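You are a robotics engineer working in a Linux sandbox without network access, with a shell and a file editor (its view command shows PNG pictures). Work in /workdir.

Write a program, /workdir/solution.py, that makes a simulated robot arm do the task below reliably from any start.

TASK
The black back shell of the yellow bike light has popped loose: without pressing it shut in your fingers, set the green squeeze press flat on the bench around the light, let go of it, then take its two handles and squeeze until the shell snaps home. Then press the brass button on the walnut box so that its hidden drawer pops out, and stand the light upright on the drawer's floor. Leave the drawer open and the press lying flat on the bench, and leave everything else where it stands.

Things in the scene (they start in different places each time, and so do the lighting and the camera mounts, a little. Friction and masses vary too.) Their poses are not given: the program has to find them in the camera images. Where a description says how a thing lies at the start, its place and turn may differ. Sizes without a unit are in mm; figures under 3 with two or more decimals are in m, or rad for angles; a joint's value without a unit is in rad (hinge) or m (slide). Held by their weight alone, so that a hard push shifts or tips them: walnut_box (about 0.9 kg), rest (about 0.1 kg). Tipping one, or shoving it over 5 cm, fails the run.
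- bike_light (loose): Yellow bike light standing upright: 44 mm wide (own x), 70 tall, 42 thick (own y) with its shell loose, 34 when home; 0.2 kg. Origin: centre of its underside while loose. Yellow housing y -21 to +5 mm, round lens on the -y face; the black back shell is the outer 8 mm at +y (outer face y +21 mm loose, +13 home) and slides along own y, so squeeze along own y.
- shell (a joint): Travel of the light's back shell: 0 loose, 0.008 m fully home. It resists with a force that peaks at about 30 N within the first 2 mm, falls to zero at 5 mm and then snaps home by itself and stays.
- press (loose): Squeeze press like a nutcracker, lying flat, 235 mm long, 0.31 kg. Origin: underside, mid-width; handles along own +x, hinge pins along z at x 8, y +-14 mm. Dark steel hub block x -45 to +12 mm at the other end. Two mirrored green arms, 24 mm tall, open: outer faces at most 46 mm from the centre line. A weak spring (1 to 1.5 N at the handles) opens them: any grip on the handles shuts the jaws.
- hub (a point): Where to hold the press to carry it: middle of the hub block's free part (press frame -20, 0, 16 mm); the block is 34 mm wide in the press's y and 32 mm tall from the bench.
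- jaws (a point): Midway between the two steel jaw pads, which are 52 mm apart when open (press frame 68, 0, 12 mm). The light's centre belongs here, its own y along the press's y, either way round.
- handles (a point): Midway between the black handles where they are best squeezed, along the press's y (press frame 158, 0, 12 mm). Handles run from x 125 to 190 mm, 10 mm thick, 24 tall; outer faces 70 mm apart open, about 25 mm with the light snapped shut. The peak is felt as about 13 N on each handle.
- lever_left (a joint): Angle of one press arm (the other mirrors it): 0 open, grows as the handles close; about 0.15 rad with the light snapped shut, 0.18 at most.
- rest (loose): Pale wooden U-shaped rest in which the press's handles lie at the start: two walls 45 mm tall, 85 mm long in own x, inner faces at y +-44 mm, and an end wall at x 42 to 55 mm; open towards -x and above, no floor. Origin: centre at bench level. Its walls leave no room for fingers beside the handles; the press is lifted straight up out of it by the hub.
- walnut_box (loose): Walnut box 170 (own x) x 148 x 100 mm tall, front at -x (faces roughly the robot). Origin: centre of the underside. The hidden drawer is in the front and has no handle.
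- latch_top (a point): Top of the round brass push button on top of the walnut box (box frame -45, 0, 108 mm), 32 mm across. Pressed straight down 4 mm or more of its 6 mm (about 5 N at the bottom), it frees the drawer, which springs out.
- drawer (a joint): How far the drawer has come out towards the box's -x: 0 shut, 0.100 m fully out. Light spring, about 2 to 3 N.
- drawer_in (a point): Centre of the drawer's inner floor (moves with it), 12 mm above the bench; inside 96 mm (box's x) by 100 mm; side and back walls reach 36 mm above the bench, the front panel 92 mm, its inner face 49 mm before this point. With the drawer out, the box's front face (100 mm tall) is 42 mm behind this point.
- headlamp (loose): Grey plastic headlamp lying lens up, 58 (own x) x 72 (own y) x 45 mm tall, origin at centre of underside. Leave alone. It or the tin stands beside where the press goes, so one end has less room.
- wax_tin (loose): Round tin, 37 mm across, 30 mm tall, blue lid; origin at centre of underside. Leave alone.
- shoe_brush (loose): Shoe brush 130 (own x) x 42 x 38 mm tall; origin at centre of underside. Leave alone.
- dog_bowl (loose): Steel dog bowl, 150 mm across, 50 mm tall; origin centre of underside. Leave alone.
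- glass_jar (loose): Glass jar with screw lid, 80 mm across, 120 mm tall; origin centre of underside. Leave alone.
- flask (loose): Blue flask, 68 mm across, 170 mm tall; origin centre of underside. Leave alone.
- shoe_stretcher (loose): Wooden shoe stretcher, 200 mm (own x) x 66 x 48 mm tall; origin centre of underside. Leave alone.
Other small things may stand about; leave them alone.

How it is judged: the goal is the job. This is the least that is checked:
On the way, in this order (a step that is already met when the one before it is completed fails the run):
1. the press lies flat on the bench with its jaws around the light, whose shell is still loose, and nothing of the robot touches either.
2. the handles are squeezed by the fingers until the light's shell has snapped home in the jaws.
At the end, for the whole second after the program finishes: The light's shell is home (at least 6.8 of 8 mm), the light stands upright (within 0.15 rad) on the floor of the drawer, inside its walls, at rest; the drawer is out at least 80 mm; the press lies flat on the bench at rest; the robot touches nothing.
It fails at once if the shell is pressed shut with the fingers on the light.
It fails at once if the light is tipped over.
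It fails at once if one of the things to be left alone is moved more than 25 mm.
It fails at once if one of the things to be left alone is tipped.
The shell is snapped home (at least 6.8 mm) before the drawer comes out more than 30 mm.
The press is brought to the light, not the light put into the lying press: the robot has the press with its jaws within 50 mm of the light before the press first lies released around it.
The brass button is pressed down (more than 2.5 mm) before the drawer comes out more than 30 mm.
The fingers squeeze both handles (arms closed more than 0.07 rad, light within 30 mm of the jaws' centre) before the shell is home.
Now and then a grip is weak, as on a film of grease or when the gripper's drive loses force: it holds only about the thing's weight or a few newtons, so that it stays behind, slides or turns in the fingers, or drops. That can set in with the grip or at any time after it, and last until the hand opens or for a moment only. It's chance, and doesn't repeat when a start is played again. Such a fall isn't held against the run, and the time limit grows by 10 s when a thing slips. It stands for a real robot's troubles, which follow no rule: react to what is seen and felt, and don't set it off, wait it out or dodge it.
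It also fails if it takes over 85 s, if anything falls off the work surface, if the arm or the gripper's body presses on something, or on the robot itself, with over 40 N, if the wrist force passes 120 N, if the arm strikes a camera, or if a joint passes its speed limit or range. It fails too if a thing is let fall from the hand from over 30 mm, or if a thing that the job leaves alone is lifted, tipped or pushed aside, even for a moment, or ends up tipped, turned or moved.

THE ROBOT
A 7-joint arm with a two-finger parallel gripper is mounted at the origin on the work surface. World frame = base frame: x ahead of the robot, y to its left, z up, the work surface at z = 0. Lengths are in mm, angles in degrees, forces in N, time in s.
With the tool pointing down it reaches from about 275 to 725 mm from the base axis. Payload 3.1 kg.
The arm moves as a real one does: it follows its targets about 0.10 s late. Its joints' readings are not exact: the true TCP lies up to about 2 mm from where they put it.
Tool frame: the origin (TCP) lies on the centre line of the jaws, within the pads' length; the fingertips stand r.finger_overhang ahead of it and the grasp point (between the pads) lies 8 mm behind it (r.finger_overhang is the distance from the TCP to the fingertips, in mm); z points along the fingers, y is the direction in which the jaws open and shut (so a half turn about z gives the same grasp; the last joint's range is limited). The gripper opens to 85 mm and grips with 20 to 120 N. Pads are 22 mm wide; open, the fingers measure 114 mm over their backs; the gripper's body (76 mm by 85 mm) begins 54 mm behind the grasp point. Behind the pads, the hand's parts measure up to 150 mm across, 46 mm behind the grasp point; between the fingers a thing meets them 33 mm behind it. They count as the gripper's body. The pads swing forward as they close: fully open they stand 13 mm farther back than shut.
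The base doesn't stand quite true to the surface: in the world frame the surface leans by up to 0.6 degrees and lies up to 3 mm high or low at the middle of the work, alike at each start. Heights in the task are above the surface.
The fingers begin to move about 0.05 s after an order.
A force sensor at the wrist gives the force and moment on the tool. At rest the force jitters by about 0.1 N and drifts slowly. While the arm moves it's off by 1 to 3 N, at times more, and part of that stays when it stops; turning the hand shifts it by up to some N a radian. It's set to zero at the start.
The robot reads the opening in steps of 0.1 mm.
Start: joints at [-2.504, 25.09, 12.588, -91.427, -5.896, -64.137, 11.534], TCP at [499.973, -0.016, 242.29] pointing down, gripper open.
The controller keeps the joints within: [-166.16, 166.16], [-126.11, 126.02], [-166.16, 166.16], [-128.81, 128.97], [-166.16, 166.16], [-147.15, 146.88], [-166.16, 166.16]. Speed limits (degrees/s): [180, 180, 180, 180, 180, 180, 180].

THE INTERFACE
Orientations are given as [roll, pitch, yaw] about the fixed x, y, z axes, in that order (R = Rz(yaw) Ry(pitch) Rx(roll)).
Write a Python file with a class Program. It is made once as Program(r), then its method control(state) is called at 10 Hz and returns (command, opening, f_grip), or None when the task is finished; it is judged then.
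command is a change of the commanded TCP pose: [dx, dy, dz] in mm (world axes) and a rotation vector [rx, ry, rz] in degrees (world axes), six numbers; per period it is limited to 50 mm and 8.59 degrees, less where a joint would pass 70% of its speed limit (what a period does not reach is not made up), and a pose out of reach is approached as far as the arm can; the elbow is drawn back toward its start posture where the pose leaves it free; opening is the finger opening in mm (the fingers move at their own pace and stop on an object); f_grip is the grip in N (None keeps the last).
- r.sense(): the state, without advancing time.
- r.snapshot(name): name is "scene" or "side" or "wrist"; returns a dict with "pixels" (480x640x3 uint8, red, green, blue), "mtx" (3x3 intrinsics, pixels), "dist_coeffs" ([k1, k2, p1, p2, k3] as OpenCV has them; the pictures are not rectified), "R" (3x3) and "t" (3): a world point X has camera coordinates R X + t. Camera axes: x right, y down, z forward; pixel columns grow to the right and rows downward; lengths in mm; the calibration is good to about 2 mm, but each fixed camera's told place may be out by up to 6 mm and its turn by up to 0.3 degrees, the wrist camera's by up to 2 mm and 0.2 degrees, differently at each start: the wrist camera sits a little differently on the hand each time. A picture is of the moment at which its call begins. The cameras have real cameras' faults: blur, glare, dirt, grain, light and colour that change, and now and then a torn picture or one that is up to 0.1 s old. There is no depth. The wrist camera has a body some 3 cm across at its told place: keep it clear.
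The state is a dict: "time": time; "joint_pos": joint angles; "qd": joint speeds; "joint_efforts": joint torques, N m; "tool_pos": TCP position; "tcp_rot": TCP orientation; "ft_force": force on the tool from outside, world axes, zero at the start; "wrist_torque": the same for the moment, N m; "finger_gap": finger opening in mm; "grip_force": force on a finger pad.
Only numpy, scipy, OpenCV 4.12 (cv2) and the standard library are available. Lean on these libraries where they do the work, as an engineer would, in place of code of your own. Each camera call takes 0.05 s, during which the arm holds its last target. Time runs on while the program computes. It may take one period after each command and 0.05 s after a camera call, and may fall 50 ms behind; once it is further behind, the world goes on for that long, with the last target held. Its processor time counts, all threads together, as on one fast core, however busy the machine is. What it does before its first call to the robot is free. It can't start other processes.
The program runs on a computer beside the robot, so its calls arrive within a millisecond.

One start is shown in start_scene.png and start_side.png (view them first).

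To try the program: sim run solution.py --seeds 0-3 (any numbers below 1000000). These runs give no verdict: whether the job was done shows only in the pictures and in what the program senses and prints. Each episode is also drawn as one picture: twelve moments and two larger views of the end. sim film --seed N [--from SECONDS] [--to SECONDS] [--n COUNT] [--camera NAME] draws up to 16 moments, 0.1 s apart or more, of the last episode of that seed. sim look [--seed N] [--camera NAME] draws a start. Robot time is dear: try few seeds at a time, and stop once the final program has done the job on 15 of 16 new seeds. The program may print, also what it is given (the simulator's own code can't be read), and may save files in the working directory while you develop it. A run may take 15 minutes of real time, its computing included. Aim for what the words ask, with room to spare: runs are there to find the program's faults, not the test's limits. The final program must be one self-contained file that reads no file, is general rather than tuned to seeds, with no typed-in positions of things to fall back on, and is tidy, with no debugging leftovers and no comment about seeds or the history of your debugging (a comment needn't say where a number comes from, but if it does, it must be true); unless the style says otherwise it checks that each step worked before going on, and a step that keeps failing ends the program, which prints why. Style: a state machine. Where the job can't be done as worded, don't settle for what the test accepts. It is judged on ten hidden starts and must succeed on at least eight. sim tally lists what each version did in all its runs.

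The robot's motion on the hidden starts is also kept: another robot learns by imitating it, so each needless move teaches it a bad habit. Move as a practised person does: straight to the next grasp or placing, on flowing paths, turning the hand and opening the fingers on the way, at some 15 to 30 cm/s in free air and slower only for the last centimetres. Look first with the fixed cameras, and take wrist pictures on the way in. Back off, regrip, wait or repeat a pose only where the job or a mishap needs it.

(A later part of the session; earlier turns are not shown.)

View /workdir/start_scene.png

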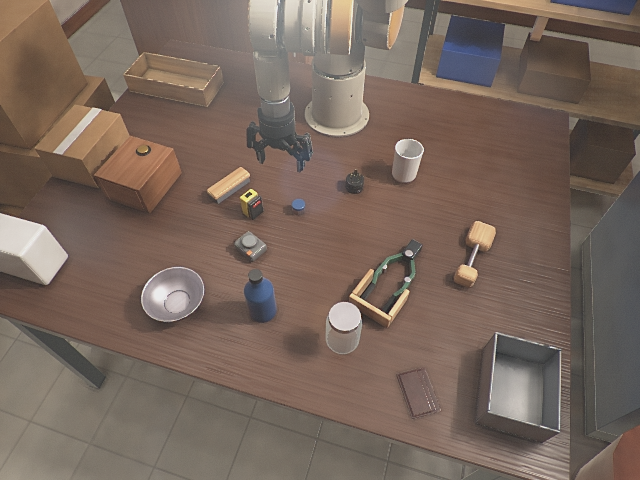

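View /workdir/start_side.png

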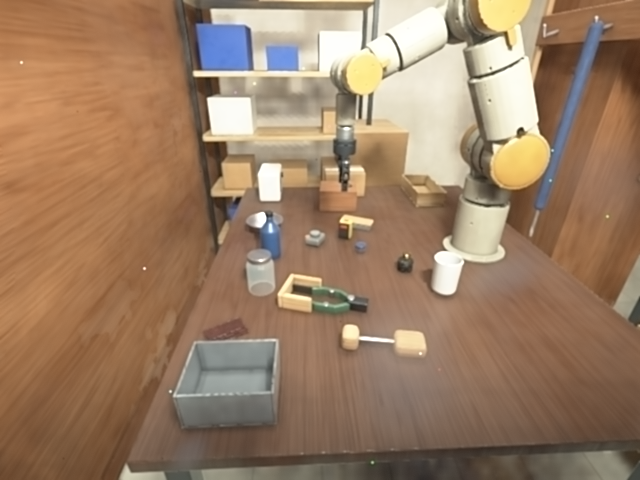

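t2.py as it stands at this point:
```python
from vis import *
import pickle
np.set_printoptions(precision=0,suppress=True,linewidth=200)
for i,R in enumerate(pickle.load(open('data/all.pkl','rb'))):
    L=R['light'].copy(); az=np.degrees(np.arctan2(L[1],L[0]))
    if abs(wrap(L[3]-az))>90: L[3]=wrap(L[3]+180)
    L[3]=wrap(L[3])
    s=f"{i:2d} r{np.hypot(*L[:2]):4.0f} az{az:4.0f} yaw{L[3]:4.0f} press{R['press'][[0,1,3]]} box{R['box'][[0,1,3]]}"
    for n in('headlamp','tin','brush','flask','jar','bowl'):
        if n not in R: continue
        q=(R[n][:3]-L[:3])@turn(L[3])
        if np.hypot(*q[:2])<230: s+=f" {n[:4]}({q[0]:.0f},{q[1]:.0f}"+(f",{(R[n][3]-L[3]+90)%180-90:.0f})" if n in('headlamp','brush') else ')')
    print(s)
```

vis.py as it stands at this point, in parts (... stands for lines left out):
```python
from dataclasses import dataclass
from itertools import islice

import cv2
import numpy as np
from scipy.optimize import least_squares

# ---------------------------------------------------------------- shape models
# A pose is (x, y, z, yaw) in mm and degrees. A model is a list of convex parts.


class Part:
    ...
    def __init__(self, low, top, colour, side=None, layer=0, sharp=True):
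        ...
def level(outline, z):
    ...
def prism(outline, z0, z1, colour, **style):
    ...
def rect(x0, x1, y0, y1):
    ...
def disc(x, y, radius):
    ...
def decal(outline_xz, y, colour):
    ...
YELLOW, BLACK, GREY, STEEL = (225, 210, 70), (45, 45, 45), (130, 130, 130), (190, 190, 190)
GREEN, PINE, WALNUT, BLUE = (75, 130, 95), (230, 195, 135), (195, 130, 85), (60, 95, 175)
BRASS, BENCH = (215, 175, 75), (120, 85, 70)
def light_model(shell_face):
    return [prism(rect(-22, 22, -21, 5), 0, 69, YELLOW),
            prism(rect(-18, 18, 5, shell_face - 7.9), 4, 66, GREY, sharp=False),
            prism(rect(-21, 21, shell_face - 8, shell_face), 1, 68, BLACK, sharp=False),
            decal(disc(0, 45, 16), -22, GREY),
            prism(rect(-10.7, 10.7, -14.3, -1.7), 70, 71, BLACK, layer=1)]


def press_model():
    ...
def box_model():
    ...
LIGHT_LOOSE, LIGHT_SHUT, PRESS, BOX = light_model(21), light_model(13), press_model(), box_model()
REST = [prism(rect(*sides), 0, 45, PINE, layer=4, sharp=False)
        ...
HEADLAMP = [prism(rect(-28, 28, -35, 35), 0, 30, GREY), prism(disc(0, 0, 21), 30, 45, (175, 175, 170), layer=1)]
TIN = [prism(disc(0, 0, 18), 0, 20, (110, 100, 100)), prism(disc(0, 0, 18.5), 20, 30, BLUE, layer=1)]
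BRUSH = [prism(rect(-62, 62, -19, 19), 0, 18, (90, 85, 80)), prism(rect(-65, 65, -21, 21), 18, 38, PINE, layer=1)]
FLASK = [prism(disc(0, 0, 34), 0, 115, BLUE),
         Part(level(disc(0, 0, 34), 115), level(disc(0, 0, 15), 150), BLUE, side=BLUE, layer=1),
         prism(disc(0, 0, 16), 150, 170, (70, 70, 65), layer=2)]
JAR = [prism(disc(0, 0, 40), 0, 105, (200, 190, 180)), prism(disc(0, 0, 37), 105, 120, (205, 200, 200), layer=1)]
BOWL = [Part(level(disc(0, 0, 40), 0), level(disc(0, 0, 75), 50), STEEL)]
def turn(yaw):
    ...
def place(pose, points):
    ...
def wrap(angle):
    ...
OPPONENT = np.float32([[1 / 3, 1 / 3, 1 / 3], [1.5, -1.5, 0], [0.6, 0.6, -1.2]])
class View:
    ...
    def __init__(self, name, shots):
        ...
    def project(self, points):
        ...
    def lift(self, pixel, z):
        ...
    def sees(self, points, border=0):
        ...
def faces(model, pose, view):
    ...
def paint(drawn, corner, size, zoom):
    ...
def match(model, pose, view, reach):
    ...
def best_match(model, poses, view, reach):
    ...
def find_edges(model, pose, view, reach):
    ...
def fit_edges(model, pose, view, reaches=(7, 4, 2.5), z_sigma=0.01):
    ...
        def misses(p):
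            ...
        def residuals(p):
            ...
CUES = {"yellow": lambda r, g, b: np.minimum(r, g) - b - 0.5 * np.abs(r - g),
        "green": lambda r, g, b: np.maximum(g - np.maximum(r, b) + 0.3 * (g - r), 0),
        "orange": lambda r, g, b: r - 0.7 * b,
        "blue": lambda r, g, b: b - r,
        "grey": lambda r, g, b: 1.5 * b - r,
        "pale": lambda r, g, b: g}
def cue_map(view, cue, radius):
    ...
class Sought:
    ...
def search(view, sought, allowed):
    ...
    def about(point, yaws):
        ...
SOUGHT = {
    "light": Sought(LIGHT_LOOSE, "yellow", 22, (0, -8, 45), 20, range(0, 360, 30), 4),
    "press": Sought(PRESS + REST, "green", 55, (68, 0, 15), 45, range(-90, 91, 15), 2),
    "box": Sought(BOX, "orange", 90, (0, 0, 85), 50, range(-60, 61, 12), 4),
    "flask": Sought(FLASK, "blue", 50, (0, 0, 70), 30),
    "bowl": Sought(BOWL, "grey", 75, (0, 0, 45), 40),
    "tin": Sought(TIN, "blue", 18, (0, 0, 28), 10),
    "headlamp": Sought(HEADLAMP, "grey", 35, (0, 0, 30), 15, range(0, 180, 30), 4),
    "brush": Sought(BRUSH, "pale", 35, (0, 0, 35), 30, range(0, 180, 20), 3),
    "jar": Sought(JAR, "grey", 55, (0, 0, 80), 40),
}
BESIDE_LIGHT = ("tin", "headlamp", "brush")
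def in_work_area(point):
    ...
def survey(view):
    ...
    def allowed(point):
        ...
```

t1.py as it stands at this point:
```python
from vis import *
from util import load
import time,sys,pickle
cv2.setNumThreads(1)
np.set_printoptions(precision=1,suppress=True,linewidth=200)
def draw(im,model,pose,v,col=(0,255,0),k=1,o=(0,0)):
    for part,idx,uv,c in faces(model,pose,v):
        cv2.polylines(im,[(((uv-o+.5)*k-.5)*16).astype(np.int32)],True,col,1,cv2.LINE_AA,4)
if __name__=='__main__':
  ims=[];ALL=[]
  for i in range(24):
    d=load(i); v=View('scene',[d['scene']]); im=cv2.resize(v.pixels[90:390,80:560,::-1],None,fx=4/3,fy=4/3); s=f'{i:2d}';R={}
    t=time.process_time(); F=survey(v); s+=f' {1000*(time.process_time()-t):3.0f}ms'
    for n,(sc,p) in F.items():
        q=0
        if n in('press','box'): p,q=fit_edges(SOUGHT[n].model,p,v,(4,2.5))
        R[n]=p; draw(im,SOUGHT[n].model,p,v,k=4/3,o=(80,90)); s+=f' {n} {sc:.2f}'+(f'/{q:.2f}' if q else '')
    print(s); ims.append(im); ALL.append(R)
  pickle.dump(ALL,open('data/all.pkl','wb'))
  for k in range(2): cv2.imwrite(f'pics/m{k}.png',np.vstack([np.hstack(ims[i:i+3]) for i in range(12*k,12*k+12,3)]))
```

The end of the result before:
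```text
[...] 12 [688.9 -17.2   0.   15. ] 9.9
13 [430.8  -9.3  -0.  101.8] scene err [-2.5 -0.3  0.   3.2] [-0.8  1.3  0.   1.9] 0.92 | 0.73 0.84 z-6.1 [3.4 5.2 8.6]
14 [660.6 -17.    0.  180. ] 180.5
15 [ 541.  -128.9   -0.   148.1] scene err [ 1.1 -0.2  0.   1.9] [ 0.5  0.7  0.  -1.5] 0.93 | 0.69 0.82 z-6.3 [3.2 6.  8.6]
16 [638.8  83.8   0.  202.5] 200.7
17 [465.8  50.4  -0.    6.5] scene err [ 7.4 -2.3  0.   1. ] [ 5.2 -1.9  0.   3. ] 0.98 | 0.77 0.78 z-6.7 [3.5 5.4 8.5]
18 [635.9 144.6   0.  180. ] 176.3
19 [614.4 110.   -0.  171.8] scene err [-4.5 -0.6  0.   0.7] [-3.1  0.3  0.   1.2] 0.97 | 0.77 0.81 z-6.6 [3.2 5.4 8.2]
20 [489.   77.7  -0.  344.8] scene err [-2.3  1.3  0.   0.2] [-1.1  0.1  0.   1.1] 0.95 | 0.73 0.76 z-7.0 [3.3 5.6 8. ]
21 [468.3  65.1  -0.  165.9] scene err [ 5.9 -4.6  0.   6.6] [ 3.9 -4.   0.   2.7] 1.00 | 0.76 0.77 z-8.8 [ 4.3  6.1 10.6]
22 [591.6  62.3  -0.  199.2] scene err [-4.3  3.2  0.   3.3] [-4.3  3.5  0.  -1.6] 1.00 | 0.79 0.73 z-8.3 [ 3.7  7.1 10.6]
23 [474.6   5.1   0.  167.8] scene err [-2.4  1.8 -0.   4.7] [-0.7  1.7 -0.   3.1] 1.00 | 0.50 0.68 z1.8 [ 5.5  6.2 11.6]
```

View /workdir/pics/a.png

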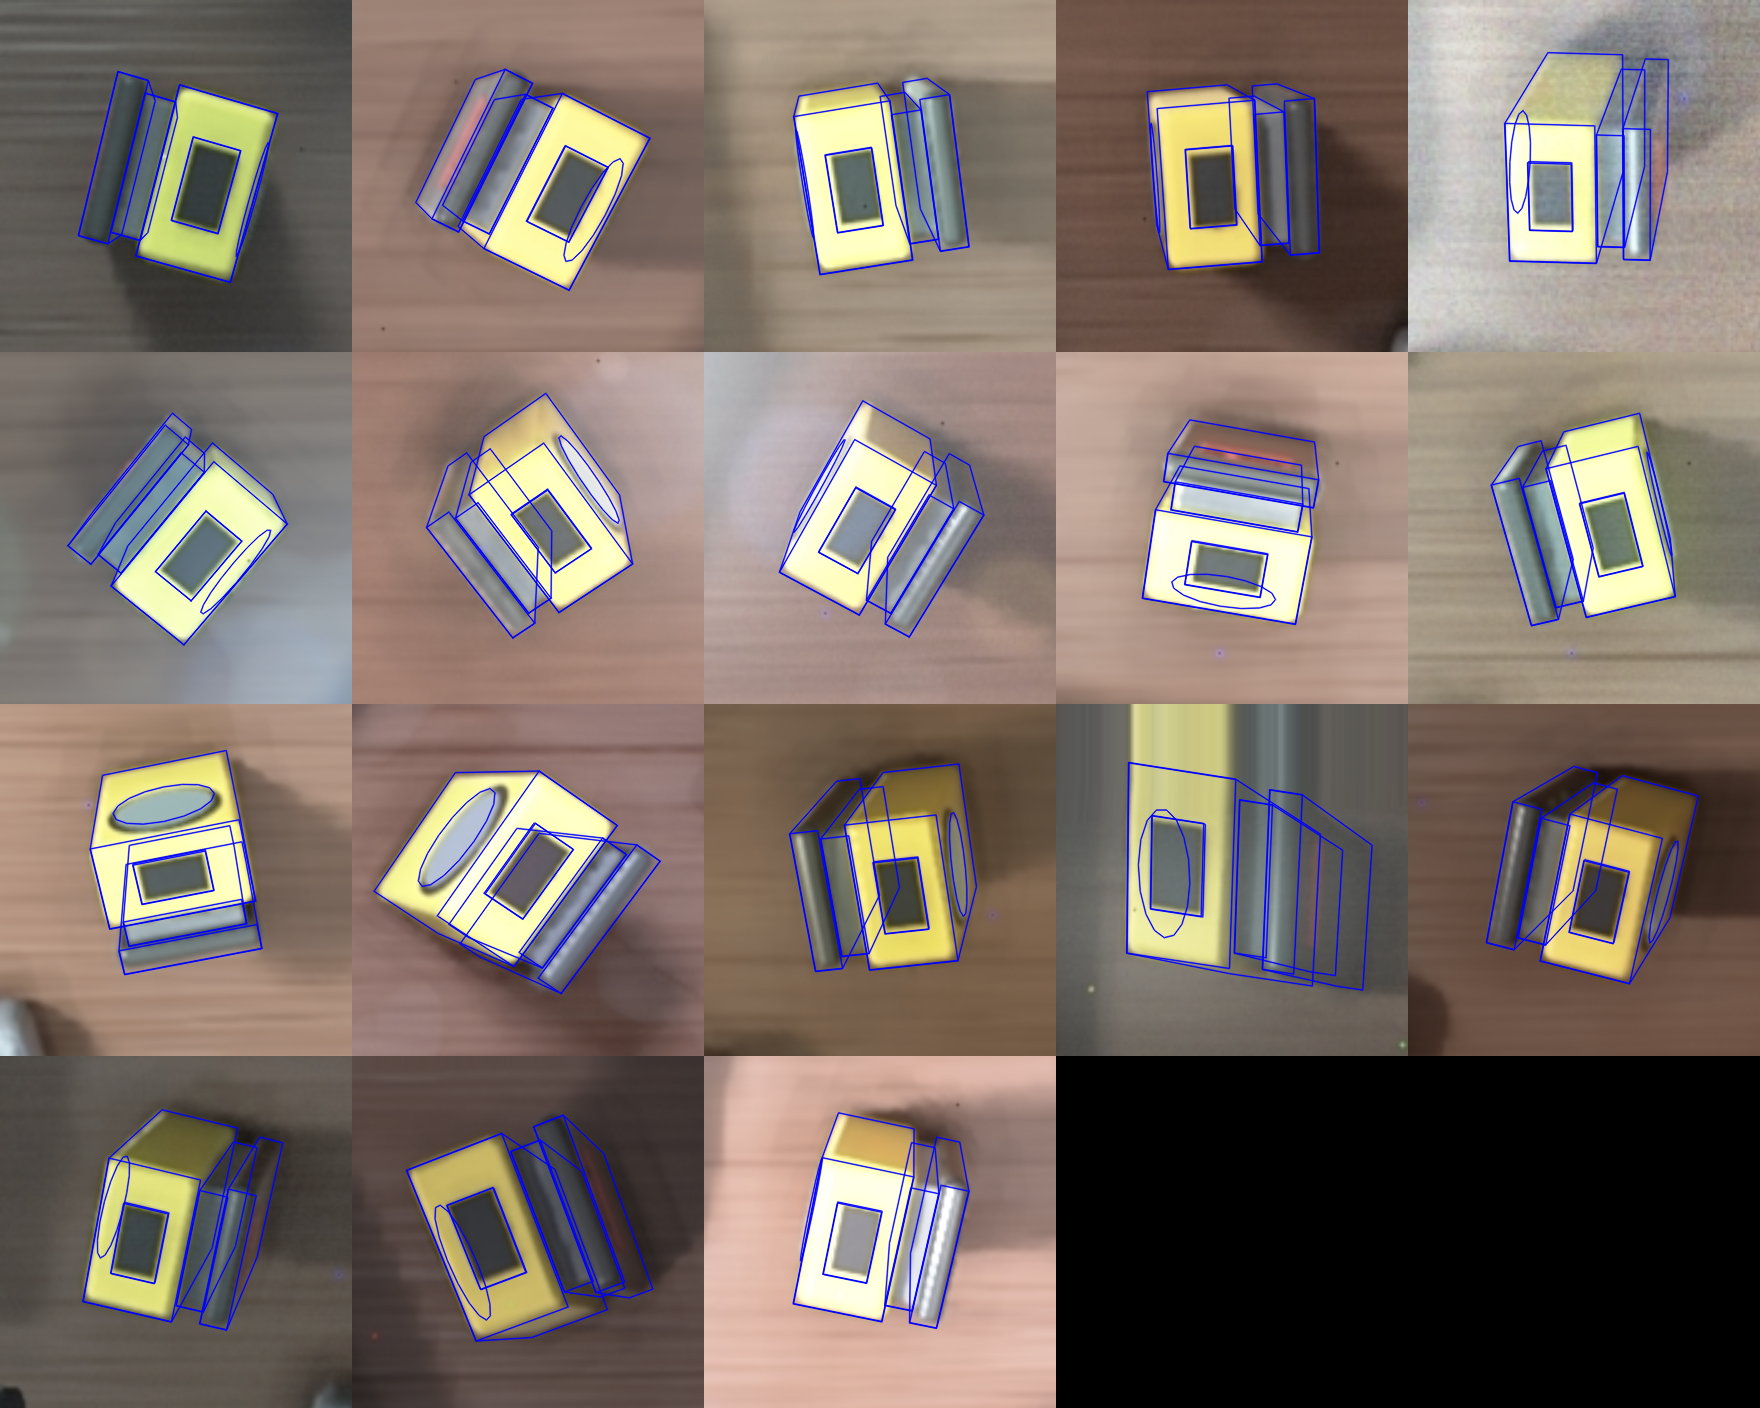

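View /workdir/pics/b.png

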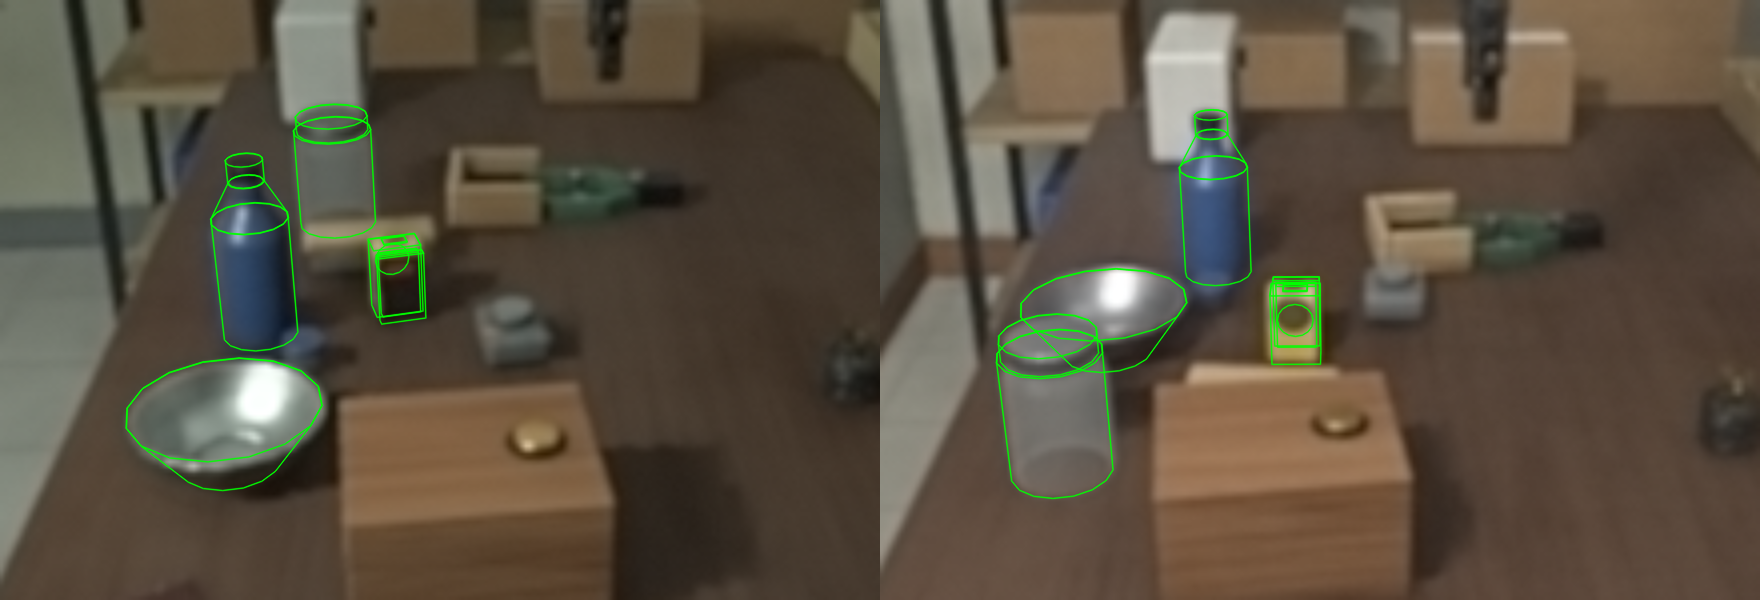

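```bash
cd /workdir; sed -i 's/rect(-10.7, 10.7, -14.3, -1.7), 70, 71/rect(-10.2, 10.2, -14.1, -1.9), 70, 71/; s/^from scipy.optimize import least_squares/&\nfrom scipy.spatial.transform import Rotation/; s/from itertools import islice/from itertools import islice, product/' vis.py
cat > plan.py <<'E'


# -------------------------------------------------------------------- planning
# A hand pose is (x, y, z, yaw, tilt) of the TCP. The hand's frame has x toward the wrist camera,
# y along the jaws' travel and z up; a positive tilt swings the fingertips toward +x.

HUB_X, JAWS_X, HINGE_X = -20, 68, 8
HUB_GRIP_Z, HANDLE_GRIP_Z, LIGHT_GRIP_Z = 17, 15, 49   # TCP above the thing's underside
HOUSING_Y = -8
HUB_OPENING, HUB_RELEASE, HANDLE_OPENING, LIGHT_OPENING = 58, 48, 78, 66
DRAWER_X, DRAWER_FLOOR = -127, 12                      # floor of the open drawer in the box's frame
SHOULDER, HAND_LENGTH, ARM_REACH = np.array([0, 0, 366]), 349, 705
SPEED, TURN_RATE, ACCELERATION, PERIOD = 270, 70, 800, 0.1
TO_MM = np.array([1, 1, 1, SPEED / TURN_RATE, SPEED / TURN_RATE * 2])

# Outlines as rounded blocks: centre x, half length, half width, corner radius, height.
BLOCKS = {"light": [(0, 22, 21, 0, 71)],
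          "press": [(-16, 29, 17, 0, 35), (101, 89, 46, 0, 24)],
          "rest": [(160, 49, 57, 0, 45)],
          "box": [(0, 85, 74, 0, 100), (-45, 22, 22, 22, 108)],
          "drawer": [(-130, 45, 60, 0, 36), (-181, 6, 74, 0, 92)],
          "flask": [(0, 34, 34, 34, 170)],
          "bowl": [(0, 75, 75, 75, 50)],
          "jar": [(0, 40, 40, 40, 120)],
          "tin": [(0, 19, 19, 19, 30)],
          "headlamp": [(0, 29, 36, 0, 45)],
          "brush": [(0, 65, 21, 0, 38)]}


def grid(xs, ys, z):
    return np.array([(x, y, z) for x in xs for y in ys], float)


def hand_points(opening):
    """Points on the underside of the fingers, the linkage, the body and the camera."""
    half = opening / 2
    tip = 46 - np.sqrt(57.2 ** 2 - (half - 5) ** 2)
    both = np.array([-1, 1])
    return np.vstack([grid((-11, 11), both * half, tip), grid((-11, 11), both * (half + 8), tip),
                      grid((-11, 11), both * (half + 14.5), tip + 22), grid((-20, 20), both * (half + 22), 40),
                      grid((-20, 20), (-75, -50, 0, 50, 75), 54), grid((-38, 38), (-43, 0, 43), 62),
                      grid((50, 88), (-25, 0, 25), 112)])


def press_points():
    xs = np.linspace(-45, 190, 17)
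    half = np.interp(xs, (-45, 5, 39, 98, 127, 190), (17, 18, 43, 46, 36, 35))
    return np.vstack([level(np.column_stack([xs, k * half]), 0) for k in (-1, 0, 1)])


PRESS_POINTS = press_points()
PRESS_IN_HAND = PRESS_POINTS - (HUB_X, 0, HUB_GRIP_Z)
LIGHT_IN_HAND = grid((-29, 0, 29), (-22, 0, 22), -LIGHT_GRIP_Z)


def attitude(hand):
    return Rotation.from_euler("yz", np.asarray(hand)[..., [4, 3]] * (-1, 1), degrees=True)


def swept(hands, points):
    """World coordinates of points of the hand's frame, for each hand pose."""
    hands = np.atleast_2d(hands)
    return points @ attitude(hands).as_matrix().transpose(0, 2, 1) + hands[:, None, :3]


def clearance(points, things):
    """Least distance from each set of points to the things, sideways or above."""
    least = np.full(points.shape[:-1], np.inf)
    for name, pose in things.items():
        local = (points - pose[:3]) @ turn(pose[3])
        for centre, half_x, half_y, radius, height in BLOCKS[name]:
            dx, dy = np.abs(local[..., 0] - centre) - half_x + radius, np.abs(local[..., 1]) - half_y + radius
            beside = np.hypot(np.maximum(dx, 0), np.maximum(dy, 0)) + np.minimum(np.maximum(dx, dy), 0) - radius
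            least = np.minimum(least, np.maximum(beside, local[..., 2] - height))
    return least.min(-1)


def wrist_twist(hand):
    """Roughly the last joint's angle at a hand pose."""
    return np.degrees(np.arctan2(hand[..., 1], hand[..., 0])) - hand[..., 3] + 15


def reachable(hands):
    hands = np.atleast_2d(hands)
    wrist = swept(hands, np.array([[0, 0, HAND_LENGTH]]))[:, 0]
    return ((np.linalg.norm(wrist - SHOULDER, axis=1) < ARM_REACH) & (np.hypot(*wrist[:, :2].T) > 285)
            & (np.abs(wrist_twist(hands)) < 140))


def hand_at(pose, point, turned=0, tilt=0):
    """The hand pose with the TCP at a point of a thing's frame."""
    return np.array([*place(pose, point), wrap(pose[3] + turned), tilt])


def press_around(light, turned):
    """The pose of the press with its jaws centred on the light."""
    yaw = light[3] + turned
    return np.append(light[:3] - turn(yaw) @ (JAWS_X, 0, 0), wrap(yaw))


def without(things, *names):
    return {name: pose for name, pose in things.items() if name not in names}


def plan_handles(press, things):
    """Where along the handles, and at what tilt, to squeeze. Returns merit, clearance, place and tilt."""
    options = np.array(list(product((158, 148, 138), (0, 6, 12, 18, 24))))
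    hands = np.array([hand_at(press, (x, 0, HANDLE_GRIP_Z + 0.15 * tilt), tilt=tilt) for x, tilt in options])
    room = clearance(swept(hands, hand_points(HANDLE_OPENING)), without(things, "light", "press"))
    room = np.where(reachable(hands + (0, 0, 80, 0, 0)), room, -100)
    merit = np.minimum(room, 12) - 0.1 * (158 - options[:, 0]) - 0.12 * options[:, 1]
    best = merit.argmax()
    return merit[best], room[best], *options[best]


def plan_press(light, things, hand_yaw):
    """Which way round to lay the press about the light. Returns the clearance and the press's turn from the light.

    The jaw pads are round, so the press may lie a few degrees askew to keep the fingers off a neighbour.
    """
    others, best = without(things, "light", "press"), (-np.inf, -100, 0)
    for end, skew in product((0, 180), (0, -3, 3, -6, 6)):
        press = press_around(light, end + skew)
        hub = hand_at(press, (HUB_X, 0, HUB_GRIP_Z))
        if not reachable(hub + (0, 0, 120, 0, 0))[0]:
            continue
        room = min(clearance(place(press, PRESS_POINTS), others),
                   clearance(swept(hub, hand_points(HUB_RELEASE)), others)[0])
        merit, finger_room, _, _ = plan_handles(press, others)
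        merit = min(merit, room) - 0.7 * abs(skew) - 0.03 * abs(hub[3] - hand_yaw)
        best = max(best, (merit, min(room, finger_room), end + skew))
    return best[1:]


def plan_light_grip(light, things, yaws):
    """Of the two ways to grip the light by its sides, the turn nearest the given hand yaws."""
    def cost(turned):
        hand = hand_at(light, (0, HOUSING_Y, LIGHT_GRIP_Z), turned)
        room = clearance(swept(hand, hand_points(LIGHT_OPENING)), without(things, "light", "press"))[0]
        return (np.abs(hand[3] - np.array(yaws)).sum() + 30 * max(0, 10 - room)
                + 30 * max(0, abs(wrist_twist(hand)) - 125))

    return min((90, -90), key=cost)


def plan_room(light, things, press_yaw):
    """The least shift of the light along its own x that leaves room for the press, or None."""
    for shift in sorted(range(-120, 121, 15), key=abs):
        moved = np.append(place(light, (shift, 0, 0)), light[3])
        if shift and np.hypot(*moved[:2]) < 660 and plan_press(moved, things, press_yaw)[0] > 9:
            return moved
    return None


def plan_arc(start, goal, points, things, run_in):
    """A path that rises clear, arcs over the things, and comes straight down onto the goal.

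    Returns the path's hand poses and the height below which the hand is among the things at the goal.
    """
    rises = np.arange(0, 200, 4.0)

    def free_height(hand):
        room = clearance(swept(hand + np.outer(rises, (0, 0, 1, 0, 0)), points), things)
        return hand[2] + rises[np.argmax(np.append(room[:-1], np.inf) > 10)]

    z_out, z_in = free_height(start), free_height(goal)
    u = np.linspace(0, 1, 61)[:, None]
    turning = np.minimum(u / 0.85, 1)
    span = np.hypot(*(goal - start)[:2])
    for extra_out, extra_in, bow in sorted(product((0, 40, 90, 140), (0, 40, 90, 140), (1, 1.8, 2.8)),
                                           key=lambda o: o[0] + o[1] + 40 * o[2]):
        z0, z3 = z_out + extra_out, z_in + run_in + extra_in
        bow *= min(40, 0.25 * span)
        z1, z2 = max(z0, min(z0, z3 + bow) + bow), z3 + bow
        arc = start + (goal - start) * u ** 2 * (3 - 2 * u)
        arc[:, 3:] = start[3:] + (goal - start)[3:] * turning ** 2 * (3 - 2 * turning)
        arc[:, 2:3] = z0 * (1 - u) ** 3 + 3 * z1 * u * (1 - u) ** 2 + 3 * z2 * u ** 2 * (1 - u) + z3 * u ** 3
        if clearance(swept(arc[::2], points), things).min() > 8:
            break
    return np.vstack([start, arc, goal]), z_in


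def timed(path, limit=None):
    """Hand poses one period apart along a path, within the limits on speed and acceleration.

    limit maps hand poses and the distances left to further speed limits.
    """
    lengths = np.linalg.norm(np.diff(path, axis=0) * TO_MM, axis=1)
    knots = np.append(0, np.cumsum(lengths + 1e-6))
    s, ds = np.linspace(0, knots[-1], int(knots[-1]) + 4, retstep=True)
    poses = np.column_stack([np.interp(s, knots, column) for column in path.T])
    heading = gaussian_filter1d(np.gradient(poses * TO_MM, ds, axis=0), 4, axis=0, mode="nearest")
    curvature = np.linalg.norm(np.gradient(heading, ds, axis=0), axis=1)
    speed = np.minimum(SPEED, np.sqrt(ACCELERATION / (curvature + 1e-6)))
    if limit:
        speed = np.minimum(speed, limit(poses, s[-1] - s))
    speed[[0, -1]] = 0
    gain = 2 * ACCELERATION * s
    squared = np.minimum(np.minimum.accumulate(speed ** 2 - gain) + gain,
                         np.minimum.accumulate((speed ** 2 + gain)[::-1])[::-1] - gain)
    speed = np.sqrt(np.maximum(squared, 1))
    times = np.append(0, np.cumsum(2 * ds / (speed[1:] + speed[:-1])))
    ticks = np.linspace(0, times[-1], int(np.ceil(times[-1] / PERIOD)) + 1)[1:]
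    return np.column_stack([np.interp(ticks, times, column) for column in poses.T])
E
sed -i 's/^from scipy.optimize/from scipy.ndimage import gaussian_filter1d\n&/' vis.py
sed -i "s/        if n in('press','box'): p,q=fit_edges(SOUGHT\[n\].model,p,v,(4,2.5))/        if n in('press','box','light','headlamp'): p,q=fit_edges(SOUGHT[n].model,p,v,(3,2))/" t1.py; python3 t1.py >/dev/null; python3 t2.py | cut -c 1-20,70-
cat vis.py plan.py > vp.py; cat > t5.py <<'E'
from vp import *
import pickle,time
np.set_printoptions(precision=0,suppress=True,linewidth=200)
for i,R in enumerate(pickle.load(open('data/all.pkl','rb'))):
    R['rest']=R['press']; L=R['light']; t=time.process_time()
    room,turned=plan_press(L,R,R['press'][3]); t1=time.process_time(); P=press_around(L,turned)
    s=f"{i} room {room:.0f} turned {turned} yaw {P[3]:.0f} {np.array(plan_handles(P,R))} {1000*(t1-t):.0f}ms"
    if room<5:
        t=time.process_time(); M=plan_room(L,R,R['press'][3]); s+=f' move {M-L} {time.process_time()-t:.2f}'
    t=time.process_time()
    path,z=plan_arc(hand_at(R['press'],(HUB_X,0,17)),hand_at(P,(HUB_X,0,17)),np.vstack([hand_points(34),PRESS_IN_HAND]),without(R,'press'),20); T=timed(path)
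    print(s,'arc',path[1,2],path[:,2].max().round(),path[-2,2],z,len(T),f'{1000*(time.process_time()-t):.0f}ms')
E
OMP_NUM_THREADS=1 python3 t5.py
```

```text
 0 r 578 az  -0 yaw head(-90,88,-9) tin(90,84) brus(10,-109,-0) jar(194,51)
 1 r 635 az  -9 yaw head(97,86,0) tin(-92,91) brus(14,-110,-2) flas(157,-130)
 2 r 664 az   6 yaw head(-97,88,10) tin(84,94) brus(15,-109,-1) flas(181,-22) jar(157,-143)
 3 r 560 az  -6 yaw head(91,91,-6) tin(-86,86) brus(3,-109,-4)
 4 r 516 az  -3 yaw head(82,-90,3) tin(-97,-88) brus(3,112,1)
 5 r 524 az  -5 yaw head(-91,-89,1) tin(89,-94) brus(-7,115,3)
 6 r 438 az   6 yaw head(84,-89,6) tin(-91,-91) brus(-4,114,-3)
 7 r 518 az   0 yaw head(91,87,-0) tin(-96,87) brus(3,-111,1)
 8 r 471 az   0 yaw head(84,91,5) tin(-97,87) brus(-10,-112,2)
 9 r 481 az   0 yaw head(79,-101,-9) tin(-97,-80) brus(-12,114,2)
10 r 499 az   2 yaw head(88,-85,-0) tin(-90,-88) brus(8,114,2)
11 r 491 az   1 yaw head(-87,91,4) tin(93,90) brus(6,-113,0)
12 r 688 az  -1 yaw head(-85,93,-1) tin(92,84) brus(17,-111,-5) flas(130,15) jar(41,-217)
13 r 429 az  -1 yaw head(-95,-93,2) tin(91,-91) brus(2,116,-2)
14 r 661 az  -1 yaw head(-100,-89,-6) tin(79,-96) brus(24,114,-6) flas(85,-184) bowl(174,-8)
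15 r 556 az -13 yaw head(86,-93,-2) tin(-87,-90) brus(-16,117,-3)
16 r 644 az   8 yaw head(96,-85,4) tin(-90,-90) brus(-4,112,5) flas(198,90)
17 r 474 az   6 yaw head(91,84,-6) tin(-85,93) brus(4,-110,-4)
18 r 650 az  13 yaw head(89,-91,1) tin(-93,-88) brus(21,111,4) jar(158,78)
19 r 621 az  10 yaw head(93,-92,1) tin(-93,-88) brus(-4,114,-3) flas(218,-74) jar(161,87)
20 r 494 az   9 yaw head(96,88,1) tin(-86,91) brus(-3,-106,-2)
21 r 476 az   7 yaw head(-94,-88,-5) tin(82,-94) brus(-3,113,2)
22 r 592 az   6 yaw head(96,-84,4) tin(-86,-90) brus(0,108,2)
23 r 474 az   1 yaw head(83,-97,-6) tin(-97,-83) brus(20,110,-1)
0 room 11 turned 0 yaw -15 [ 11.  13. 158.   6.] 6ms arc 72.99999521553966 136.0 120.99999572921362 100.99999572921362 29 4ms
1 room 4 turned -6 yaw -4 [  4.   4. 158.   6.] 5ms move [-30.  -1.   0.   0.] 0.01 arc 72.99999967864969 136.0 120.9999956144248 100.9999956144248 26 4ms
2 room 12 turned 0 yaw 51 [  9.  22. 158.  24.] 5ms arc 72.99999603594753 136.0 120.9999948214635 100.9999948214635 32 3ms
3 room 10 turned -6 yaw -32 [ 10.  10. 158.   0.] 5ms arc 72.99999608287669 136.0 120.9999980630473 100.9999980630473 25 3ms
4 room 9 turned 186 yaw 15 [  9.   9. 158.   0.] 5ms arc 72.99999719359532 136.0 120.99999582216668 100.99999582216668 30 3ms
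5 room 12 turned 180 yaw 7 [ 12.  23. 158.   0.] 5ms arc 72.99999709534703 136.0 120.99999492141768 100.99999492141768 22 3ms
6 room 7 turned 186 yaw 4 [  7.   7. 158.   0.] 5ms arc 72.99999460691504 136.0 120.99999725873559 100.99999725873559 22 3ms
7 room 12 turned 180 yaw 139 [ 12.  14. 158.   0.] 10ms arc 72.99999673515484 136.0 120.99999789715427 100.99999789715427 36 3ms
8 room 10 turned -6 yaw 27 [ 10.  10. 158.   0.] 5ms arc 72.99999708863427 136.0 120.99999626123213 100.99999626123213 28 3ms
9 room 10 turned 180 yaw -27 [ 10.  10. 158.   0.] 7ms arc 72.99999587323433 136.0 120.99999386824797 100.99999386824797 28 3ms
10 room 11 turned 0 yaw -102 [ 12.  17. 158.   0.] 10ms arc 72.99999412306818 136.0 120.99999718067845 100.99999718067845 31 3ms
11 room 12 turned 0 yaw 15 [ 12.  18. 158.   0.] 5ms arc 72.9999952586542 136.0 120.99999497379363 100.99999497379363 26 3ms
12 room -17 turned 0 yaw 10 [-12.  -7. 138.  24.] 5ms move [-44.  -8.   0.   0.] 0.01 arc 72.99999557572563 228.0 220.99999530304171 200.99999530304171 29 3ms
13 room 12 turned 180 yaw -78 [ 12.  19. 158.   0.] 9ms arc 72.99999528615925 136.0 120.9999944022836 100.9999944022836 27 3ms
14 room -22 turned 180 yaw 1 [ 10.  14. 148.  12.] 5ms move [-45.  -1.   0.   0.] 0.01 arc 72.99999728580967 136.0 120.99999237911393 100.99999237911393 25 3ms
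15 room 10 turned 186 yaw -26 [ 10.  10. 158.   0.] 5ms arc 72.99999814168059 136.0 120.99999251316018 100.99999251316018 28 3ms
16 room 5 turned 186 yaw 26 [  4.   5. 158.   6.] 5ms move [-28. -10.   0.   0.] 0.01 arc 72.9999957577482 136.0 120.9999948787858 100.9999948787858 27 3ms
17 room 4 turned -6 yaw 3 [  4.   4. 158.   0.] 5ms move [-30.  -5.   0.   0.] 0.01 arc 72.99999583253751 136.0 120.99999617574606 100.99999617574606 25 3ms
18 room 9 turned 186 yaw 2 [  7.   9. 148.   6.] 5ms arc 72.99999472717695 136.0 120.9999922519103 100.9999922519103 32 3ms
19 room 7 turned 183 yaw -4 [  6.   7. 158.   6.] 5ms arc 72.99999673782837 136.0 120.99999510128148 100.99999510128148 34 3ms
20 room 6 turned -6 yaw -19 [  6.   6. 158.   0.] 5ms arc 72.99999710134858 136.0 120.99999619740441 100.99999619740441 26 3ms
21 room 12 turned 180 yaw -12 [ 12.  22. 158.   0.] 5ms arc 72.9999962262992 136.0 120.99999545669786 100.99999545669786 29 3ms
22 room 4 turned 186 yaw 24 [  4.   4. 158.   0.] 5ms move [-29.  -9.   0.   0.] 0.02 arc 72.99999433046848 185.0 120.9999981244557 100.9999981244557 25 6ms
23 room 10 turned 183 yaw -6 [ 10.  10. 158.   0.] 5ms arc 72.99999741195535 136.0 120.99999471004442 100.99999471004442 24 3ms
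```

```bash
cd /workdir; python3 - <<'E'
s=open('plan.py').read()
s=s.replace('''"flask": [(0, 34, 34, 34, 170)],
          "bowl": [(0, 75, 75, 75, 50)],
          "jar": [(0, 40, 40, 40, 120)],''','''"flask": [(0, 40, 40, 40, 170)],
          "bowl": [(0, 82, 82, 82, 50)],
          "jar": [(0, 47, 47, 47, 120)],''').replace('corner radius, height.','corner radius, height.\n# The flask, bowl and jar are located less exactly, so theirs are a little oversize.')
s=s.replace('0.03 * abs(hub[3]','0.08 * abs(hub[3]')
s=s.replace('def plan_arc(start, goal, points, things, run_in):','def plan_arc(start, goal, points, things, straight):').replace('z_out, z_in = free_height(start), free_height(goal)','z_out, z_in = free_height(start), max(free_height(goal), goal[2] + straight)').replace('z_in + run_in','z_in + RUN_IN')
s=s.replace('TO_MM =','RUN_IN = 18                                             # straight descent for the last pictures\nTO_MM =')
open('plan.py','w').write(s)
E
cat > prog.py <<'E'


# --------------------------------------------------------------- state machine
class Mishap(Exception):
    """A step did not work; carries the reason and the state that deals with it."""

    def __init__(self, reason, next_state):
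        super().__init__(reason)
        self.next_state = next_state


class Program:
    """Each state is a generator that yields once per period and returns the name of the next state."""

    def __init__(self, r):
        self.r = r
        self.state = None
        self.hand = self.sent = None
        self.opening, self.grip = 85, 40
        self.things = {}
        self.shell_home = False
        self.drawer_out = False
        self.held = np.zeros(4)
        self.machine = self.run()

    def control(self, state):
        self.state = state
        if self.hand is None:
            self.hand = self.sent = self.measured()
        if next(self.machine, "finished") == "finished":
            return None
        spin = (attitude(self.hand) * attitude(self.sent).inv()).as_rotvec(degrees=True)
        command = [*(self.hand - self.sent)[:3], *spin]
        self.sent = self.hand
        return command, self.opening, self.grip

    def run(self):
        name, mishaps = "look_around", Counter()
        while name != "done":
            try:
                self.log('>>',name)
                name = yield from getattr(self, name)()
            except Mishap as mishap:
                mishaps[name] += 1
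                print(f"{name}: {mishap}")
                if mishaps[name] > 3 or mishap.next_state is None:
                    print(f"Stopped in state {name}: {mishap}")
                    return
                name = mishap.next_state

    def log(self,*a): pass

    # ------------------------------------------------------------------ sensing
    def measured(self, state=None):
        """The hand's pose as the arm reads it."""
        state = state or self.state
        axis = Rotation.from_euler("xyz", state["tcp_rot"], degrees=True).as_matrix()[:, 0]
        return np.array([*state["tool_pos"], *np.degrees([np.arctan2(axis[1], axis[0]), np.arcsin(axis[2])])])

    def view(self, camera, frames=1):
        return View(camera, [self.r.snapshot(camera) for _ in range(frames)])

    def track(self, name, model, view, reach=22):
        """Refine a thing's pose from a wrist picture. Returns how far the estimate moved, or None."""
        old = self.things[name]
        swing = 8 if name == "light" else 3
        score, pose = best_match(model, [old + (0, 0, 0, a) for a in (0, -swing, swing)], view, reach)
        pose, agreeing = fit_edges(model, pose, view)
        self.log('track',name,pose,pose-old,round(score,2),round(agreeing,2),'z',fit_edges(model,pose,view,(3,),10)[0][2].round(1))
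        if score < 0.3 or agreeing < 0.45:
            return None
        self.things[name] = pose
        return np.hypot(*(pose - old)[:2]) + 0.5 * abs(pose[3] - old[3])

    # ------------------------------------------------------------------- motion
    def wait(self, seconds):
        for _ in range(round(seconds / PERIOD)):
            yield

    def travel(self, aim, points, straight, look=None, ignore=(), landing=0, watch=None):
        """Arc over to the hand pose aim() and come straight down onto it.

        look() takes a picture that may change aim(); the hand only goes down among things once two
        pictures agree. The last landing mm are covered slowly. Returns the force that stopped
        the descent, or 0 if nothing was touched.
        """
        goal = aim()
        path, z_in = plan_arc(self.hand, goal, points, without(self.things, *ignore), straight)

        def limit(poses, left):
            height = left + goal[2] - z_in
            speed = np.where((height > 0) & (height < RUN_IN), 70 if look else SPEED, SPEED)
            return np.where(left < landing, 22, np.where(height <= 0, 130, speed))

        steps = deque(timed(path, limit))
        shift, pictures, sure, rest_force = np.zeros(5), 0, look is None, None
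        pose = self.hand
        while steps:
            aside = np.linalg.norm(((pose - goal) * TO_MM)[[0, 1, 3, 4]])
            if not sure and (aside < 3 or (aside < 50 and not pictures)):
                moved = look()
                pictures += 1
                sure = aside < 3 and pictures > 1 and moved is not None and moved < 2.5
                if pictures > 10 and not sure:
                    raise Mishap("the wrist camera gives no steady fix", "look_around")
            lack = aim() - goal - shift
            shift = shift + lack * min(1, 6 / (np.linalg.norm(lack * TO_MM) + 1e-6))
            entering = aside < 3 and steps[0][2] < z_in
            if not entering or rest_force is not None or (sure and np.linalg.norm(lack * TO_MM) < 4):
                pose = steps.popleft()
                if entering and rest_force is None:
                    rest_force = self.state["ft_force"]
            self.hand = pose + shift
            yield
            if watch:
                watch()
            if rest_force is not None:
                push = self.state["ft_force"][2] - rest_force[2]
                if push > 7:
                    self.hand = np.array([*self.hand[:2], self.state["tool_pos"][2], *self.hand[3:]])
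                    self.log('touch',push,self.state['tool_pos'],goal)
                    return push
        return 0

    def move(self, offset, speed=SPEED):
        """A straight move by a world offset."""
        goal = self.hand + (*offset, 0, 0)
        for self.hand in timed(np.array([self.hand, goal]), lambda poses, left: speed):
            yield

    def fingers(self, opening, grip=None):
        """Move the fingers and wait until they stand. Returns their gap."""
        self.opening, self.grip = opening, grip or self.grip
        yield
        for _ in range(25):
            gap = self.state["finger_gap"]
            yield
            if abs(self.state["finger_gap"] - gap) < 0.3 or abs(self.state["finger_gap"] - opening) < 1:
                break
        self.log('fingers',opening,self.state['finger_gap'],self.state['grip_force'],self.state['ft_force'])
        return self.state["finger_gap"]

    # ------------------------------------------------------------------- states
    def look_around(self):
        view = self.view("scene", 3)
        found = survey(view)
        missing = [name for name in ("light", "press", "box") if name not in found]
        if missing:
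            yield
            raise Mishap("cannot see the " + ", ".join(missing), "look_around")
        for name, (_, pose) in found.items():
            if name in ("light", "press", "box"):
                pose = fit_edges(SOUGHT[name].model, pose, view, (3, 2))[0]
            self.things[name] = pose
        self.things["rest"] = self.things["press"]
        self.log(self.things)
        self.scene_light = self.things["light"]
        room, self.turned = plan_press(self.things["light"], self.things, self.things["press"][3])
        self.log('room',room,self.turned)
        return "take_press"

    def take_press(self):
        self.opening = HUB_OPENING
        yield from self.travel(lambda: hand_at(self.things["press"], (HUB_X, 0, HUB_GRIP_Z)),
                               hand_points(HUB_OPENING), 32, lambda: self.track("press", PRESS, self.view("wrist")))
        gap = yield from self.fingers(20, 100)
        return "lay_press"

    def lay_press(self):
        def look():
            view = self.view("wrist")
            hand = self.measured(self.r.sense())
            expected = np.append(place(hand, (-HUB_X, 0, -HUB_GRIP_Z)), hand[3])
            pose, agreeing = fit_edges(PRESS, expected, view, (14, 7, 3), 5)
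            self.log('held',(pose-expected)[:3]@turn(hand[3]),pose[3]-expected[3],agreeing)
            return self.track("light", LIGHT_LOOSE, view)

        def aim():
            return hand_at(press_around(self.things["light"], self.turned), (HUB_X, 0, HUB_GRIP_Z - 10))

        yield from self.travel(aim, np.vstack([hand_points(34), PRESS_IN_HAND]), 40, look, ["press"], 18)
        self.things["press"] = press_around(self.things["light"], self.turned)
        yield from self.wait(0.2)
        yield from self.fingers(HUB_RELEASE)
        return "squeeze"

    def squeeze(self):
        _, _, along, tilt = plan_handles(self.things["press"], self.things)
        self.opening = HANDLE_OPENING
        yield from self.travel(lambda: hand_at(self.things["press"], (along, 0, HANDLE_GRIP_Z + 0.15 * tilt), tilt=tilt),
                               hand_points(HANDLE_OPENING), 18, lambda: self.track("press", PRESS, self.view("wrist")))
        gap = yield from self.fingers(10, 40)
        yield from self.fingers(HANDLE_OPENING)
        self.shell_home = True
        self.things["light"] = np.append(place(self.things["light"], (0, 4, 0)), self.things["light"][3])
        return "push_button"

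    def push_button(self):
        def watch():
            if self.hand[2] > 80:
                self.opening = 0
        yield from self.travel(lambda: hand_at(self.things["box"], (-45, 0, 108 + 11 - 16)),
                               hand_points(HANDLE_OPENING), 28, lambda: self.track("box", BOX, self.view("wrist")), (), 24, watch)
        yield from self.wait(0.2)
        self.things["drawer"] = self.things["box"]
        return "take_light"

    def take_light(self):
        turned = plan_light_grip(self.things["light"], self.things, [self.hand[3], self.things["box"][3]])

        def watch():
            if self.hand[2] > 135:
                self.opening = LIGHT_OPENING
        yield from self.travel(lambda: hand_at(self.things["light"], (0, HOUSING_Y, LIGHT_GRIP_Z), turned),
                               hand_points(LIGHT_OPENING), 32, lambda: self.track("light", LIGHT_SHUT, self.view("wrist")), (), 0, watch)
        self.view('scene')
        gap = yield from self.fingers(30, 50)
        return "stow_light"

    def stow_light(self):
        yield from self.travel(lambda: hand_at(self.things["box"], (DRAWER_X - 3, 0, DRAWER_FLOOR + LIGHT_GRIP_Z - 10)),
                               np.vstack([hand_points(44), LIGHT_IN_HAND]), 40, None, ["light"], 16)
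        yield from self.wait(0.2)
        yield from self.fingers(62)
        yield from self.move((0, 0, 90))
        self.view('wrist');self.view('scene')
        return "done"
E
cat > devtail.py <<'E'


import pickle as _pk, time as _t
np.set_printoptions(precision=1, suppress=True, linewidth=200)
_Base = Program
class _Rec:
    def __init__(s, r): s.r=r; s.pics=[]; s.finger_overhang=r.finger_overhang
    def sense(s): return s.r.sense()
    def snapshot(s, n):
        st=s.r.sense(); d=s.r.snapshot(n); s.pics.append(dict(d,name=n,st=st)); return d
class Program(_Base):
    def __init__(s, r):
        super().__init__(_Rec(r)); s.rows=[]; s.logs=[]
    def log(s,*a):
        print(f"{s.state['time']:5.1f}",*a)
    def control(s, st):
        try: c=super().control(st)
        except Exception:
            import traceback; traceback.print_exc(file=__import__('sys').stdout); c=None
        s.rows.append(dict(st,hand=s.hand.copy(),opening=s.opening,phase=getattr(s,'phase',None)))
        if c is None:
            f=f'/workdir/data/run_{_t.time()%100000:.2f}.pkl'; _pk.dump((s.rows,s.r.pics,s.things),open(f,'wb')); print(f)
        return c
E
sed -i '1i from collections import Counter, deque' vis.py
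cat vis.py plan.py prog.py devtail.py > dev.py; sim run dev.py --seeds 1
```

```text
seed 1: ran (21.17 s, 1.92 s of it while the program computed)
  peaks (forces smoothed over 0.04 s; joint_speed as a share of its limit): {'wrist_N': 62.1, 'joint_speed': 0.29}
  printed:
      0.0 >> look_around
      0.0 {'light': array([578.4,  -1.9,  -0. , -14.7]), 'press': array([ 350. , -367.2,   -0. ,  -23.9]), 'box': array([572.6, 358. ,  -0. ,   7.4]), 'flask': array([ 755.7, -183.9,    0. ,    0. ]), 'bowl': array([767.1, 223.1,   0. ,   0. ]), 'tin': array([686.2,  56.5,   0. ,   0. ]), 'headlamp': array([518.7, 106.8,   0. , 165. ]), 'brush': array([ 560.8, -109.6,    0. ,  165. ]), 'jar': array([778.7,  -1.8,   0. ,   0. ]), 'rest': array([ 350. , -367.2,   -0. ,  -23.9])}
      0.0 room 11.999995729213623 0
      0.0 >> take_press
      2.2 track press [ 344.7 -369.8   -0.   -25.2] [-5.3 -2.6 -0.  -1.3] 0.73 0.39 z -2.4
      2.6 track press [ 343.  -369.     0.   -24.2] [-7.  -1.8  0.  -0.3] 0.74 0.48 z 0.3
      2.7 track press [ 343.5 -369.6   -0.   -23.4] [ 0.5 -0.6 -0.   0.8] 0.72 0.44 z -2.5
      2.9 track press [ 343.  -369.3    0.   -23.5] [-0.  -0.3  0.   0.7] 0.72 0.49 z -0.3
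      3.7 fingers 20 32.4 103.23196649551392 [ 0.2  0.9 14.5]
      3.7 >> lay_press
      5.7 held [-1.  -0.   2.7] -5.422104369408327 0.135678391959799
      5.7 track light [573.3   0.   -0.  -13.3] [-5.1  1.9 -0.   1.4] 0.31 0.31 z -4.0
      6.0 held [-4.1  0.7 -0.2] 0.05858702400816007 0.23039215686274508
      6.0 track light [573.1  -1.4  -0.  -13.9] [-5.3  0.6 -0.   0.8] 0.75 0.7 z -2.5
      6.1 held [-2.9  0.7 -0. ] -1.0386034510382647 0.5024875621890548
      6.1 track light [573.2  -2.6  -0.  -15.3] [ 0.1 -1.2 -0.  -1.4] 0.8 0.89 z -4.0
      7.7 touch 45.630121981182754 [488.4  19.6  14.4] [493.2  20.4   7.  -14.7   0. ]
      8.1 fingers 48 47.952 0.0 [2.  0.5 2.1]
      8.1 >> squeeze
      9.2 track press [506.8  15.5  -0.  -15.2] [-0.8  0.2 -0.   0.1] 0.35 0.35 z -0.3
      9.4 track press [505.1  20.6  -0.  -18.4] [-2.5  5.3 -0.  -3.1] 0.49 0.54 z -3.4
      9.6 track press [504.6  16.5  -0.  -16.3] [-0.5 -4.  -0.   2.1] 0.59 0.55 z -2.4
      9.7 track press [504.1  16.   -0.  -15.9] [-0.5 -0.6 -0.   0.4] 0.61 0.58 z -1.8
     10.7 fingers 10 29.375999999999998 37.576350151139195 [-2.6  1.3 19.8]
     11.1 fingers 78 77.472 0.0 [-1.  -0.2  0.6]
     11.1 >> push_button
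     12.9 track box [564.5 357.7  -0.    6.4] [-8.1 -0.3 -0.  -1. ] 0.63 0.54 z -2.6
     13.2 track box [564.2 360.2  -0.    7.8] [-0.3  2.4 -0.   1.4] 0.77 0.45 z -3.3
     13.4 track box [564. 360.  -0.   7.] [-0.5  2.2 -0.   0.6] 0.78 0.44 z -3.1
     13.5 track box [564.  359.8  -0.    7. ] [-0.6  2.1 -0.   0.6] 0.72 0.34 z -3.0
     13.7 track box [563.7 362.   -0.    9.5] [-0.8  4.2 -0.   3.1] 0.69 0.29 z -3.2
     13.8 track box [563.6 361.9  -0.    9.7] [-0.9  4.1 -0.   3.3] 0.7 0.34 z -2.9
     14.0 track box [563.8 361.8  -0.    9.5] [-0.8  4.1 -0.   3.1] 0.7 0.31 z -3.1
     14.1 track box [563.6 362.2  -0.    9.5] [-0.9  4.4 -0.   3.1] 0.7 0.28 z -3.5
     14.3 track box [563.6 362.   -0.    9.4] [-0.9  4.2 -0.   2.9] 0.7 0.28 z -3.5
     14.4 track box [563.6 361.9  -0.    9.6] [-0.9  4.2 -0.   3.2] 0.71 0.32 z -3.3
     14.6 track box [563.5 361.9  -0.    9.5] [-1.   4.2 -0.   3.1] 0.71 0.3 z -3.4
    push_button: the wrist camera gives no steady fix
     14.6 >> look_around
    look_around: cannot see the press
     15.2 >> look_around
    look_around: cannot see the press
     15.7 >> look_around
     15.7 {'light': array([580.6,   2. ,  -0. , -14.3]), 'press': array([338.5, 324.6,   0. ,   7.5]), 'box': array([572.8, 358. ,  -0. ,   7.4]), 'flask': array([ 755.7, -183.9,    0. ,    0. ]), 'bowl': array([767.1, 223.1,   0. ,   0. ]), 'tin': array([686.2,  56.5,   0. ,   0. ]), 'headlamp': array([518.1, 109.3,   0. , 165. ]), 'brush': array([ 560.8, -109.6,    0. ,  165. ]), 'jar': array([778.7,  -1.8,   0. ,   0. ]), 'rest': array([338.5, 324.6,   0. ,   7.5])}
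     15.7 room 11.99999598864445 0
     15.7 >> take_press
     17.0 track press [368.8 303.5   0.   10.5] [ 30.3 -21.1   0.    3. ] 0.02 0.0 z 0.0
     17.4 track press [367.9 303.1   0.    4.5] [ 29.3 -21.5   0.   -3. ] -0.0 0.0 z 0.0
     17.5 track press [363.7 306.    0.    4.5] [ 25.2 -18.5   0.   -3. ] 0.05 0.0 z 0.0
     17.7 track press [351.  302.9   0.    4.5] [ 12.5 -21.6   0.   -3. ] 0.03 0.0 z 0.0
     17.8 track press [350.5 303.8   0.    4.5] [ 11.9 -20.8   0.   -3. ] 0.06 0.0 z 0.0
     18.0 track press [346.  303.1   0.    4.5] [  7.5 -21.5   0.   -3. ] 0.03 0.0 z 0.0
     18.1 track press [346.  303.1   0.    4.5] [  7.5 -21.5   0.   -3. ] 0.03 0.0 z 0.0
     18.3 track press [350.5 303.8   0.    4.5] [ 12.  -20.8   0.   -3. ] 0.05 0.0 z 0.0
     18.4 track press [350.5 303.9   0.    4.5] [ 12.  -20.7   0.   -3. ] 0.05 0.0 z 0.0
     18.6 track press [350.5 303.8   0.    4.5] [ 12.  -20.8   0.   -3. ] 0.05 0.0 z 0.0
     18.7 track press [350.5 303.8   0.    4.5] [ 12.  -20.8   0.   -3. ] 0.04 0.0 z 0.0
    take_press: the wrist camera gives no steady fix
     18.7 >> look_around
    look_around: cannot see the press
     19.3 >> look_around
    look_around: cannot see the press
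    Stopped in state look_around: cannot see the press
    /workdir/data/run_14697.49.pkl
seed 1 drawn, picture: /workdir/pics/film_26_1.png
1 run
```

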